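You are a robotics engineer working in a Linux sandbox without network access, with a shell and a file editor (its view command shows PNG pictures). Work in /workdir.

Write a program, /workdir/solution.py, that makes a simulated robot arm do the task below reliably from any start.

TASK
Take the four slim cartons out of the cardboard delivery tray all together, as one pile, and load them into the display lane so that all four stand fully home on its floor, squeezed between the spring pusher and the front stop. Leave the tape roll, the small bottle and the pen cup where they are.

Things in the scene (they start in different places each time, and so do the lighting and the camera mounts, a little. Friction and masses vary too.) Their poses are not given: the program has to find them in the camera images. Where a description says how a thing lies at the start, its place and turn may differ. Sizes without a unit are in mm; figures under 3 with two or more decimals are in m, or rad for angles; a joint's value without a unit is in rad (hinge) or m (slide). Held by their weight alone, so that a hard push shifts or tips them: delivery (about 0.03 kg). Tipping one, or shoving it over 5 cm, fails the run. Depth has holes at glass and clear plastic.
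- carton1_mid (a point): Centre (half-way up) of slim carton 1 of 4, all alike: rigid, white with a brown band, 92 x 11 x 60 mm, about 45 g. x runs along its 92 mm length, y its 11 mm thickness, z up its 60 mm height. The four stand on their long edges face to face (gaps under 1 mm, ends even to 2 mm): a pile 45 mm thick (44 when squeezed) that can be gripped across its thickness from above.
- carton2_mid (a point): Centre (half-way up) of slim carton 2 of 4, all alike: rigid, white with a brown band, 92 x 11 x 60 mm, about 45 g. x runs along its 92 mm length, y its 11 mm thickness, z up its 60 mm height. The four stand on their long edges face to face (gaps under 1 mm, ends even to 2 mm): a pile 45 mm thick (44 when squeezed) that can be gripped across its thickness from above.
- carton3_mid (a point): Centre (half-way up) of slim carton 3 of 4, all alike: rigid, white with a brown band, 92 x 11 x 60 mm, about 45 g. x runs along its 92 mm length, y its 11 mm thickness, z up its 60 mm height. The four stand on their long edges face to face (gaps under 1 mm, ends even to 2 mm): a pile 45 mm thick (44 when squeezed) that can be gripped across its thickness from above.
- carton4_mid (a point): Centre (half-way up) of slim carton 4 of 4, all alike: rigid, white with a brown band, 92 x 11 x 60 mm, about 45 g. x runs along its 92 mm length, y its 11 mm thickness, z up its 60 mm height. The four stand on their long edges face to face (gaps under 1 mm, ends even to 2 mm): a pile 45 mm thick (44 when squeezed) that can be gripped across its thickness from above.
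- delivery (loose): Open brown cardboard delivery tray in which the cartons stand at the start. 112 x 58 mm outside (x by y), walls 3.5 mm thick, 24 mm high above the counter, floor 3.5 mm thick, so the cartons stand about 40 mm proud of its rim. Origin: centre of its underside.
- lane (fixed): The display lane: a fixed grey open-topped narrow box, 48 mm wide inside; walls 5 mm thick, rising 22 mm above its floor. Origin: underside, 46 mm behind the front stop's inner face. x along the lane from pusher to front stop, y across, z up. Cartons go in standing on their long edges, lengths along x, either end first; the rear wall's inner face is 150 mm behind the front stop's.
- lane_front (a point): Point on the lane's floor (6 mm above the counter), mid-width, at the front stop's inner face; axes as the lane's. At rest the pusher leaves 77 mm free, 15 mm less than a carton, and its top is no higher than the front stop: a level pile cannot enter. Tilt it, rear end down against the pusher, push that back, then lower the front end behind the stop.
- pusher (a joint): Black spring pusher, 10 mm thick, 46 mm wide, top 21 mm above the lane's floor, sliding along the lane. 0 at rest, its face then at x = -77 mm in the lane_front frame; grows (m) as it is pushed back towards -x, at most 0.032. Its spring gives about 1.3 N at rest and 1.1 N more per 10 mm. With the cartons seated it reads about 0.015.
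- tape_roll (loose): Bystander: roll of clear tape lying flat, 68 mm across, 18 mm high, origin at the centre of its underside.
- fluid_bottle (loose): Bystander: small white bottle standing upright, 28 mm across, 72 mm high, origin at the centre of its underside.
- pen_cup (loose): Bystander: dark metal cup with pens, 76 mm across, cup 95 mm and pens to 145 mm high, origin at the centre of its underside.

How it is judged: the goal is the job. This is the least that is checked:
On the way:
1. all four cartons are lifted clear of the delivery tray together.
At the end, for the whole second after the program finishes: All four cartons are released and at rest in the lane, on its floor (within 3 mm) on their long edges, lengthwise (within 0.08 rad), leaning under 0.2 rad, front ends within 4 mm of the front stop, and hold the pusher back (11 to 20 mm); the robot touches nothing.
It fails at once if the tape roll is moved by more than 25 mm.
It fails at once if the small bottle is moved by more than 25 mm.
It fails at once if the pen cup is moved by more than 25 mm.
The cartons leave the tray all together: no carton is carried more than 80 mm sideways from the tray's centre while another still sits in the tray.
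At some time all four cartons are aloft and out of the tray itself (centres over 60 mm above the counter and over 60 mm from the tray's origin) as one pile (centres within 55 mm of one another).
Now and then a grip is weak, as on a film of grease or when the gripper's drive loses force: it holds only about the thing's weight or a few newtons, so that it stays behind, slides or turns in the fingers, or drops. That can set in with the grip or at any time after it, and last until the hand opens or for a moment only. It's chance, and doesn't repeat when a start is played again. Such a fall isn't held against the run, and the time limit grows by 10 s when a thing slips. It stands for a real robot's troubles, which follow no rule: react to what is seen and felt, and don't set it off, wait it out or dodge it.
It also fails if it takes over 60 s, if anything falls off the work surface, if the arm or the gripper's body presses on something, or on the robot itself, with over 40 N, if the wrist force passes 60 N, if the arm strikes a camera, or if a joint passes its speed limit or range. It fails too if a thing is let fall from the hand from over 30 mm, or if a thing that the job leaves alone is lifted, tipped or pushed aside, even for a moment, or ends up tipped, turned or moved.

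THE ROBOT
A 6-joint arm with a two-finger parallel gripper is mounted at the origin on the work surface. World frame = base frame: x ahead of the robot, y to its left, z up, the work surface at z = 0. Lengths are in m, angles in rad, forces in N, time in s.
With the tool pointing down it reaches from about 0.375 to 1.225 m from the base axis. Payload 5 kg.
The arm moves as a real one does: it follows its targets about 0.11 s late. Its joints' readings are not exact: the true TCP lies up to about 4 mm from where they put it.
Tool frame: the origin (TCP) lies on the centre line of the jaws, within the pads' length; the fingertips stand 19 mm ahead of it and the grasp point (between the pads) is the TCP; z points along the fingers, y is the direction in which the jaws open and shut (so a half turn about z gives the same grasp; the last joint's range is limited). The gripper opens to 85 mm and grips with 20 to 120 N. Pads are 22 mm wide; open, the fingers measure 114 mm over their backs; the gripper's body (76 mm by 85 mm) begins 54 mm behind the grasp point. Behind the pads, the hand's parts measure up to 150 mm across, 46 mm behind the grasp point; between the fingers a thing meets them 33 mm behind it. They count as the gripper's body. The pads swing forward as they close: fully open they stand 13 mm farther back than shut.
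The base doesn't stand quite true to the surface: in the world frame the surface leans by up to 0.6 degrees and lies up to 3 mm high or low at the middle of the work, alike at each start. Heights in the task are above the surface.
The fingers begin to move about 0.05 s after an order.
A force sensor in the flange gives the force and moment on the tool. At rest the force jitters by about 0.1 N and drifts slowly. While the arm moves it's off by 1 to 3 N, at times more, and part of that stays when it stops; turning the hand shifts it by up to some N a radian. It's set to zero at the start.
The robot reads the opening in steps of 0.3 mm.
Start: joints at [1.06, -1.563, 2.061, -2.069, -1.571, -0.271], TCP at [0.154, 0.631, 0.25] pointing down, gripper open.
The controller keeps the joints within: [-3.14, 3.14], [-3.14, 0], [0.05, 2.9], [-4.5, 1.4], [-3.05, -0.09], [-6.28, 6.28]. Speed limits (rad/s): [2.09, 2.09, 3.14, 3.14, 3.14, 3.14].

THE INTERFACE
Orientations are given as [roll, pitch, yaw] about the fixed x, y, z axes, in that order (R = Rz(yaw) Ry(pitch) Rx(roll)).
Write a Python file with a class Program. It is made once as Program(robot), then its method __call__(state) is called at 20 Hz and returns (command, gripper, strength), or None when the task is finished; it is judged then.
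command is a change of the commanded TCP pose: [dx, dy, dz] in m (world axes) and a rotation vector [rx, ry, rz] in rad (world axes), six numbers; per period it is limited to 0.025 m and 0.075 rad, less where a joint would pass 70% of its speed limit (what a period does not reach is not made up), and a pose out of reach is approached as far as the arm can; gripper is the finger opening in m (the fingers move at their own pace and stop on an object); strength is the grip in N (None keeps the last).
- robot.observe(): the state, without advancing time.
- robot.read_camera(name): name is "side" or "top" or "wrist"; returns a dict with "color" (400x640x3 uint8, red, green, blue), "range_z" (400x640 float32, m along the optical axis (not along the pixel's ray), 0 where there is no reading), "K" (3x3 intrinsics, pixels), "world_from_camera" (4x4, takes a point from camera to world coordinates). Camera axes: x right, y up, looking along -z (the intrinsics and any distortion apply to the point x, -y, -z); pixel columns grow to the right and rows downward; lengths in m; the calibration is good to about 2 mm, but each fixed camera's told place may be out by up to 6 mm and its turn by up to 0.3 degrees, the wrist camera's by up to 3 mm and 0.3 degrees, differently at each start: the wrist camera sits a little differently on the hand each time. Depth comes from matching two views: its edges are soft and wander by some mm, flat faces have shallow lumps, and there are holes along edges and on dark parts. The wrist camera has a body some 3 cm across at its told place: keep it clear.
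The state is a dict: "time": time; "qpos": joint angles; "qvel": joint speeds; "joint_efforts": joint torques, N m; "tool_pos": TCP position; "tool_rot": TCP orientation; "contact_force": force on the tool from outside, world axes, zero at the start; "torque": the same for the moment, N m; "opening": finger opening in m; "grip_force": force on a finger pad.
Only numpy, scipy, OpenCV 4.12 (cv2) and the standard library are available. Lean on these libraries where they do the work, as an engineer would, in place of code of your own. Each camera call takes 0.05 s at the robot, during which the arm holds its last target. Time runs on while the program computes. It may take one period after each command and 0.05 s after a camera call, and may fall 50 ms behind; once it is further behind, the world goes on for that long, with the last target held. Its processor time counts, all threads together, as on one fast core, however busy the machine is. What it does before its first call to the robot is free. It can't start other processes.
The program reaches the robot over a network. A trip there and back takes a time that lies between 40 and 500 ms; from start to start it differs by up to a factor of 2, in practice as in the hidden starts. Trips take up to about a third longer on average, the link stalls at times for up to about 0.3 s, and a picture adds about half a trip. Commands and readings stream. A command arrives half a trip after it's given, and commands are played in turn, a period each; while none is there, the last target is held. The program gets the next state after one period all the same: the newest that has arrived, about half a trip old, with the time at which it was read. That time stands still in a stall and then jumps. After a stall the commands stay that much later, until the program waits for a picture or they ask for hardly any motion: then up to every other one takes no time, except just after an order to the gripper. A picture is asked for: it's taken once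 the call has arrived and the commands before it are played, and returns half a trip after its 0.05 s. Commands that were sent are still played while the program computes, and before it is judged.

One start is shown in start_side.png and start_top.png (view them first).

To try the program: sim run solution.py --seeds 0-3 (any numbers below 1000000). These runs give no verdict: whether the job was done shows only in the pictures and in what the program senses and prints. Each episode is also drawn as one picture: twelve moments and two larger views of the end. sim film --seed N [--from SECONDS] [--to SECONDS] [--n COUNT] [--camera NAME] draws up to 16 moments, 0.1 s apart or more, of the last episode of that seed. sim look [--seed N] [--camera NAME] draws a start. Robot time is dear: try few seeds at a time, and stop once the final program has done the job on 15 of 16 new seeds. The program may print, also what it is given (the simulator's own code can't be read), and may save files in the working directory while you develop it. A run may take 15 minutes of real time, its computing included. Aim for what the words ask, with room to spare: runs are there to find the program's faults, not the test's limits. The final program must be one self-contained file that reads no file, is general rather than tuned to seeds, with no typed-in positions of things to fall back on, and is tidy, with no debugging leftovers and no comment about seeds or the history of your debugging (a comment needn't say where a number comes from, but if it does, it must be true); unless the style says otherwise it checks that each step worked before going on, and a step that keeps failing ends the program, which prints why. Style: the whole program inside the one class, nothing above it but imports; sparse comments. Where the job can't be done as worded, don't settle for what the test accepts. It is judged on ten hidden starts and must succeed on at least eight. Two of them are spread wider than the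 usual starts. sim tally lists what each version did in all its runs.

View /workdir/start_side.png

View /workdir/start_top.png

```bash
cd /workdir; ls -la; sim --help; sim run --help; sim film --help; sim look --help; nproc; python3 -c "import cv2, scipy, numpy; print(cv2.__version__)"; python3 -c "import matplotlib"
```

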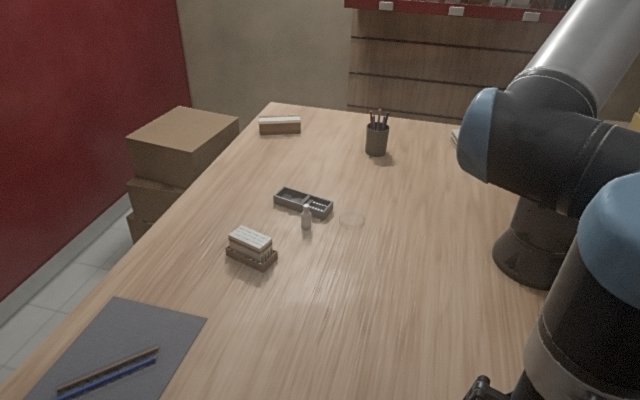

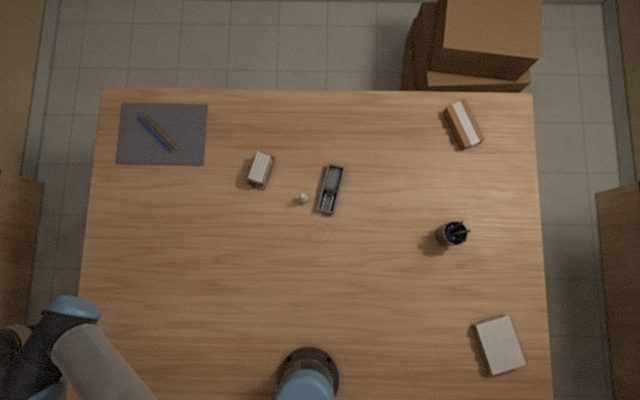

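```text
total 680
drwxr-xr-x  3 agent agent   4096 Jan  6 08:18 .
drwxr-xr-x 23 root  root    4096 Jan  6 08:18 ..
drwxr-xr-x  2 agent agent   4096 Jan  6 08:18 pics
-rw-r--r--  1 agent agent 331292 Jan  1  1970 start_side.png
-rw-r--r--  1 agent agent 348483 Jan  1  1970 start_top.png
usage: sim [-h] {run,look,film,tally} ...

positional arguments:
  {run,look,film,tally}

options:
  -h, --help            show this help message and exit
usage: sim run [-h] [--seeds SEEDS] [--film] program

positional arguments:
  program

options:
  -h, --help     show this help message and exit
  --seeds SEEDS
  --film
usage: sim film [-h] [--seed SEED] [--from START] [--to STOP] [--n N]
                [--camera CAMERA]

options:
  -h, --help       show this help message and exit
  --seed SEED
  --from START
  --to STOP
  --n N
  --camera CAMERA
usage: sim look [-h] [--seed SEED] [--camera CAMERA]

options:
  -h, --help       show this help message and exit
  --seed SEED
  --camera CAMERA
4
4.12.0
Traceback (most recent call last):
  File "<string>", line 1, in <module>
    import matplotlib
ModuleNotFoundError: No module named 'matplotlib'
```

```bash
cd /workdir; for s in 1 2 3 4 5 6; do sim look --seed $s --camera top; done; sim look --seed 1 --camera wrist; ls pics; sim tally
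```

```text
picture: /workdir/pics/look_1.png
picture: /workdir/pics/look_2.png
picture: /workdir/pics/look_3.png
picture: /workdir/pics/look_4.png
picture: /workdir/pics/look_5.png
picture: /workdir/pics/look_6.png
picture: /workdir/pics/look_7.png
look_1.png
look_2.png
look_3.png
look_4.png
look_5.png
look_6.png
look_7.png
no runs yet
```

```bash
cd /workdir; python3 -c "
import cv2,numpy as np
I=[cv2.imread(f'pics/look_{i}.png') for i in range(1,8)]
print([i.shape for i in I])
cv2.imwrite('m.png',np.vstack([np.hstack(I[0:2]),np.hstack(I[2:4]),np.hstack(I[4:6])]))"
```

View /workdir/m.png

View /workdir/pics/look_7.png

```text
[(400, 640, 3), (400, 640, 3), (400, 640, 3), (400, 640, 3), (400, 640, 3), (400, 640, 3), (400, 640, 3)]
```

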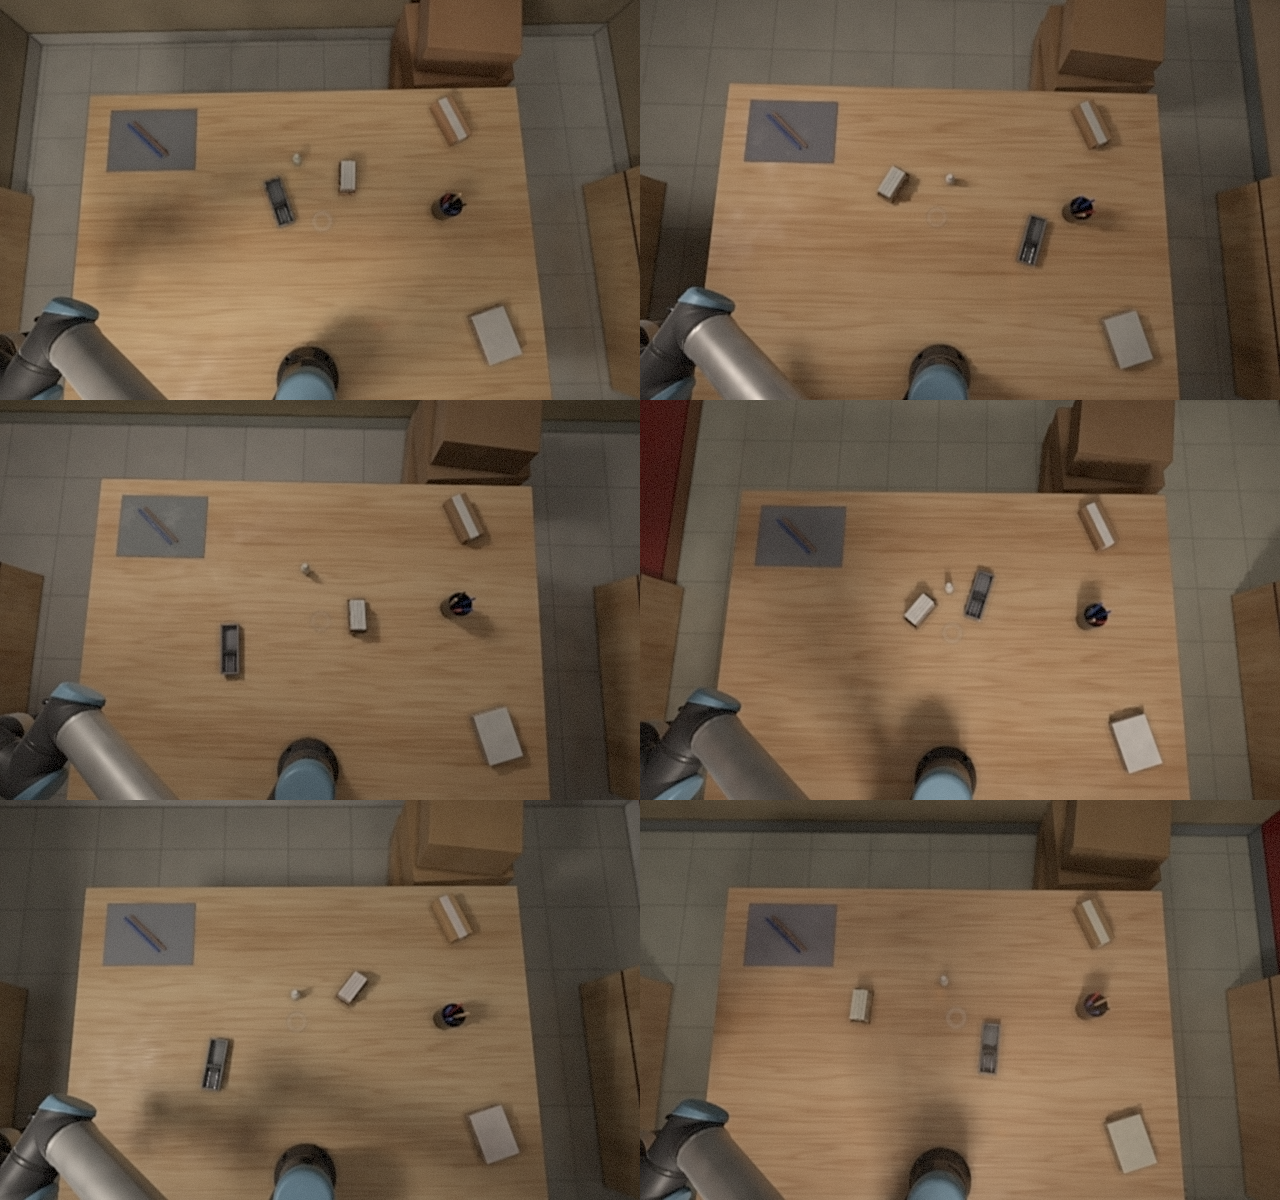

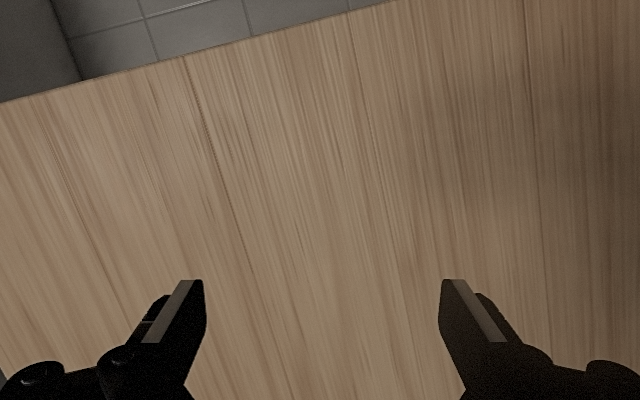

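```bash
cd /workdir; mkdir -p d; cat > p0.py <<'E'
import numpy as np, pickle, glob
class Program:
    def __init__(s, robot):
        s.r=robot
    def __call__(s, st):
        d={n:s.r.read_camera(n) for n in ('top','side','wrist')}
        d['st']=st; d['st2']=s.r.observe()
        print(st, d['st2']['time'])
        n=len(glob.glob('d/s*.pkl'))
        import random
        pickle.dump(d,open('d/s%d_%d.pkl'%(n,random.randrange(1000)),'wb'))
        for n in ('top','side','wrist'): print(d[n]['K'],d[n]['world_from_camera'],d[n].keys())
        return None
E
time sim run p0.py --seeds 0-3; ls d
```

```text
seed 0: ran (1.93 s)
  peaks (forces smoothed over 0.04 s; joint_speed as a share of its limit): {'wrist_N': 0.02, 'joint_speed': 0.0}
  printed:
    {'time': 0.0, 'qpos': array([ 1.05999457, -1.56330297,  2.0612106 , -2.06879795, -1.57080049,
           -0.27101435]), 'qvel': array([ 8.41238075e-06, -2.04902670e-04, -1.45310400e-03, -2.55319523e-05,
           -1.85480813e-03,  3.14942426e-04]), 'joint_efforts': array([ 1.88033791e-01, -4.17663889e+01, -4.15713161e+01, -4.14383446e+00,
            9.71172902e-03,  2.15052320e-03]), 'tool_pos': array([0.15439035, 0.63141003, 0.25034117]), 'tool_rot': array([ 3.14156349e+00, -8.94403285e-05,  1.33100891e+00]), 'contact_force': array([0., 0., 0.]), 'torque': array([-3.11766288e-05, -4.38665128e-04,  2.65353098e-04]), 'grip_force': 0.0, 'opening': 0.085408} 0.5833
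    [[407.84831173   0.         317.63221263]
     [  0.         407.84831173 200.82951722]
     [  0.           0.           1.        ]] [[-0.00733074  0.98384848 -0.17885312  0.31427034]
     [-0.99992073 -0.00538116  0.01138314 -0.033774  ]
     [ 0.01023685  0.17892238  0.98380993  1.31599681]
     [ 0.          0.          0.          1.        ]] dict_keys(['color', 'range_z', 'K', 'world_from_camera'])
    [[435.96488462   0.         320.66887575]
     [  0.         435.96488462 194.38653869]
     [  0.           0.           1.        ]] [[-0.96124556  0.16085463 -0.22390345  0.28819918]
     [-0.27533002 -0.51840654  0.80959745  0.88145679]
     [ 0.01415449  0.8398693   0.5426041   0.67306432]
     [ 0.          0.          0.          1.        ]] dict_keys(['color', 'range_z', 'K', 'world_from_camera'])
    [[406.00493143   0.         316.29566722]
     [  0.         406.00493143 198.49183467]
     [  0.           0.           1.        ]] [[ 9.71672723e-01  2.24374806e-01  7.42163441e-02  1.70519995e-01]
     [-2.36330530e-01  9.22514831e-01  3.05146306e-01  7.11225881e-01]
     [ 1.46502050e-06 -3.14041930e-01  9.49409114e-01  3.73950061e-01]
     [ 0.00000000e+00  0.00000000e+00  0.00000000e+00  1.00000000e+00]] dict_keys(['color', 'range_z', 'K', 'world_from_camera'])
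seed 1: ran (1.96 s)
  peaks (forces smoothed over 0.04 s; joint_speed as a share of its limit): {'wrist_N': 0.02, 'joint_speed': 0.0}
  printed:
    {'time': 0.0, 'qpos': array([ 1.06000127, -1.56329682,  2.06120125, -2.06880462, -1.57079859,
           -0.27099661]), 'qvel': array([-0.00051029,  0.00016075, -0.00134247,  0.00025543, -0.00041141,
            0.00096943]), 'joint_efforts': array([ 1.89208507e-01, -4.17734924e+01, -4.15686350e+01, -4.14302998e+00,
            1.56978199e-02,  5.02825593e-03]), 'tool_pos': array([0.15438924, 0.6314177 , 0.25034394]), 'tool_rot': array([ 3.14156267e+00, -9.94693478e-05,  1.33099788e+00]), 'contact_force': array([0., 0., 0.]), 'torque': array([0.00508438, 0.00338939, 0.00191585]), 'grip_force': 0.0, 'opening': 0.085408} 0.5917
    [[407.84831173   0.         317.63221263]
     [  0.         407.84831173 200.82951722]
     [  0.           0.           1.        ]] [[-0.01985869  0.982315   -0.18617968  0.29666173]
     [-0.99979501 -0.01877623  0.00757572 -0.02301389]
     [ 0.00394599  0.18629196  0.98248651  1.33687491]
     [ 0.          0.          0.          1.        ]] dict_keys(['color', 'range_z', 'K', 'world_from_camera'])
    [[435.96488462   0.         320.66887575]
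     [  0.         435.96488462 194.38653869]
     [  0.           0.           1.        ]] [[-0.9682147   0.12011913 -0.21938935  0.28769566]
     [-0.24924818 -0.53655313  0.80621714  0.89591407]
     [-0.02087194  0.83527369  0.54943811  0.68735164]
     [ 0.          0.          0.          1.        ]] dict_keys(['color', 'range_z', 'K', 'world_from_camera'])
    [[406.00493143   0.         316.29566722]
     [  0.         406.00493143 198.49183467]
     [  0.           0.           1.        ]] [[ 9.71672727e-01  2.24374861e-01  7.42161239e-02  1.70520217e-01]
     [-2.36330512e-01  9.22514868e-01  3.05146208e-01  7.11225785e-01]
     [ 1.66005244e-06 -3.14041782e-01  9.49409163e-01  3.73948493e-01]
     [ 0.00000000e+00  0.00000000e+00  0.00000000e+00  1.00000000e+00]] dict_keys(['color', 'range_z', 'K', 'world_from_camera'])
seed 2: ran (1.97 s)
  peaks (forces smoothed over 0.04 s; joint_speed as a share of its limit): {'wrist_N': 0.02, 'joint_speed': 0.0}
  printed:
    {'time': 0.0, 'qpos': array([ 1.0600103 , -1.56329659,  2.06120556, -2.06879857, -1.57080589,
           -0.27099123]), 'qvel': array([-0.00060383, -0.00030757, -0.00022495,  0.00055728, -0.00077486,
           -0.0002366 ]), 'joint_efforts': array([ 1.88053252e-01, -4.17782674e+01, -4.15715278e+01, -4.14394245e+00,
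            1.02032674e-02, -3.91843209e-03]), 'tool_pos': array([0.15438333, 0.63141467, 0.25034038]), 'tool_rot': array([ 3.14155847e+00, -8.73100675e-05,  1.33100153e+00]), 'contact_force': array([0., 0., 0.]), 'torque': array([-7.80509750e-05,  7.38649081e-04,  5.57010436e-04]), 'grip_force': 0.0, 'opening': 0.085408} 0.625
    [[407.84831173   0.         317.63221263]
     [  0.         407.84831173 200.82951722]
     [  0.           0.           1.        ]] [[ 0.01425984  0.9830773  -0.1826354   0.30806539]
     [-0.99932488  0.02019704  0.03068982 -0.00601153]
     [ 0.03385916  0.18207447  0.98270161  1.34208829]
     [ 0.          0.          0.          1.        ]] dict_keys(['color', 'range_z', 'K', 'world_from_camera'])
    [[435.96488462   0.         320.66887575]
     [  0.         435.96488462 194.38653869]
     [  0.           0.           1.        ]] [[-9.60411517e-01  1.54378439e-01 -2.31898718e-01  2.83862802e-01]
     [-2.78584950e-01 -5.31081713e-01  8.00214121e-01  9.00039679e-01]
     [ 3.78637942e-04  8.33138351e-01  5.53064504e-01  7.09053763e-01]
     [ 0.00000000e+00  0.00000000e+00  0.00000000e+00  1.00000000e+00]] dict_keys(['color', 'range_z', 'K', 'world_from_camera'])
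    [[406.00493143   0.         316.29566722]
     [  0.         406.00493143 198.49183467]
     [  0.           0.           1.        ]] [[ 9.71672815e-01  2.24374541e-01  7.42159348e-02  1.70517726e-01]
     [-2.36330150e-01  9.22515041e-01  3.05145963e-01  7.11228606e-01]
     [ 1.66919617e-06 -3.14041500e-01  9.49409257e-01  3.73945009e-01]
     [ 0.00000000e+00  0.00000000e+00  0.00000000e+00  1.00000000e+00]] dict_keys(['color', 'range_z', 'K', 'world_from_camera'])
seed 3: ran (1.81 s)
  peaks (forces smoothed over 0.04 s; joint_speed as a share of its limit): {'wrist_N': 0.02, 'joint_speed': 0.0}
  printed:
    {'time': 0.0, 'qpos': array([ 1.0600038 , -1.5632978 ,  2.06119887, -2.06879933, -1.57078957,
           -0.27100014]), 'qvel': array([-7.27361895e-04,  4.03299517e-04, -6.19854201e-04,  7.06598169e-04,
           -1.37754876e-03, -6.04561570e-05]), 'joint_efforts': array([ 1.83519326e-01, -4.17862900e+01, -4.15727482e+01, -4.13786501e+00,
            1.27595349e-02, -7.93159346e-04]), 'tool_pos': array([0.15438542, 0.63141911, 0.2503454 ]), 'tool_rot': array([ 3.14157188e+00, -1.00029974e-04,  1.33100394e+00]), 'contact_force': array([0., 0., 0.]), 'torque': array([-0.00400265,  0.00062692,  0.00305132]), 'grip_force': 0.0, 'opening': 0.085408} 0.475
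    [[407.84831173   0.         317.63221263]
     [  0.         407.84831173 200.82951722]
     [  0.           0.           1.        ]] [[ 2.31741535e-02  9.87559777e-01 -1.55526994e-01  3.21090129e-01]
     [-9.99724267e-01  2.34812781e-02  1.37610102e-04 -2.28006793e-02]
     [ 3.78787078e-03  1.55480921e-01  9.87831633e-01  1.34321257e+00]
     [ 0.00000000e+00  0.00000000e+00  0.00000000e+00  1.00000000e+00]] dict_keys(['color', 'range_z', 'K', 'world_from_camera'])
    [[435.96488462   0.         320.66887575]
     [  0.         435.96488462 194.38653869]
     [  0.           0.           1.        ]] [[-0.96350763  0.14399908 -0.22564865  0.26774298]
     [-0.26760368 -0.49792748  0.82489787  0.90531595]
     [ 0.00642787  0.8551798   0.51829161  0.67344642]
     [ 0.          0.          0.          1.        ]] dict_keys(['color', 'range_z', 'K', 'world_from_camera'])
    [[406.00493143   0.         316.29566722]
     [  0.         406.00493143 198.49183467]
     [  0.           0.           1.        ]] [[ 9.71672821e-01  2.24374447e-01  7.42161471e-02  1.70519172e-01]
     [-2.36330127e-01  9.22514902e-01  3.05146401e-01  7.11226856e-01]
     [ 1.55336878e-06 -3.14041976e-01  9.49409099e-01  3.73949160e-01]
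     [ 0.00000000e+00  0.00000000e+00  0.00000000e+00  1.00000000e+00]] dict_keys(['color', 'range_z', 'K', 'world_from_camera'])
4 run
s0_994.pkl
s1_918.pkl
s2_451.pkl
s3_198.pkl

real	0m3.491s
user	0m0.011s
sys	0m0.015s
```

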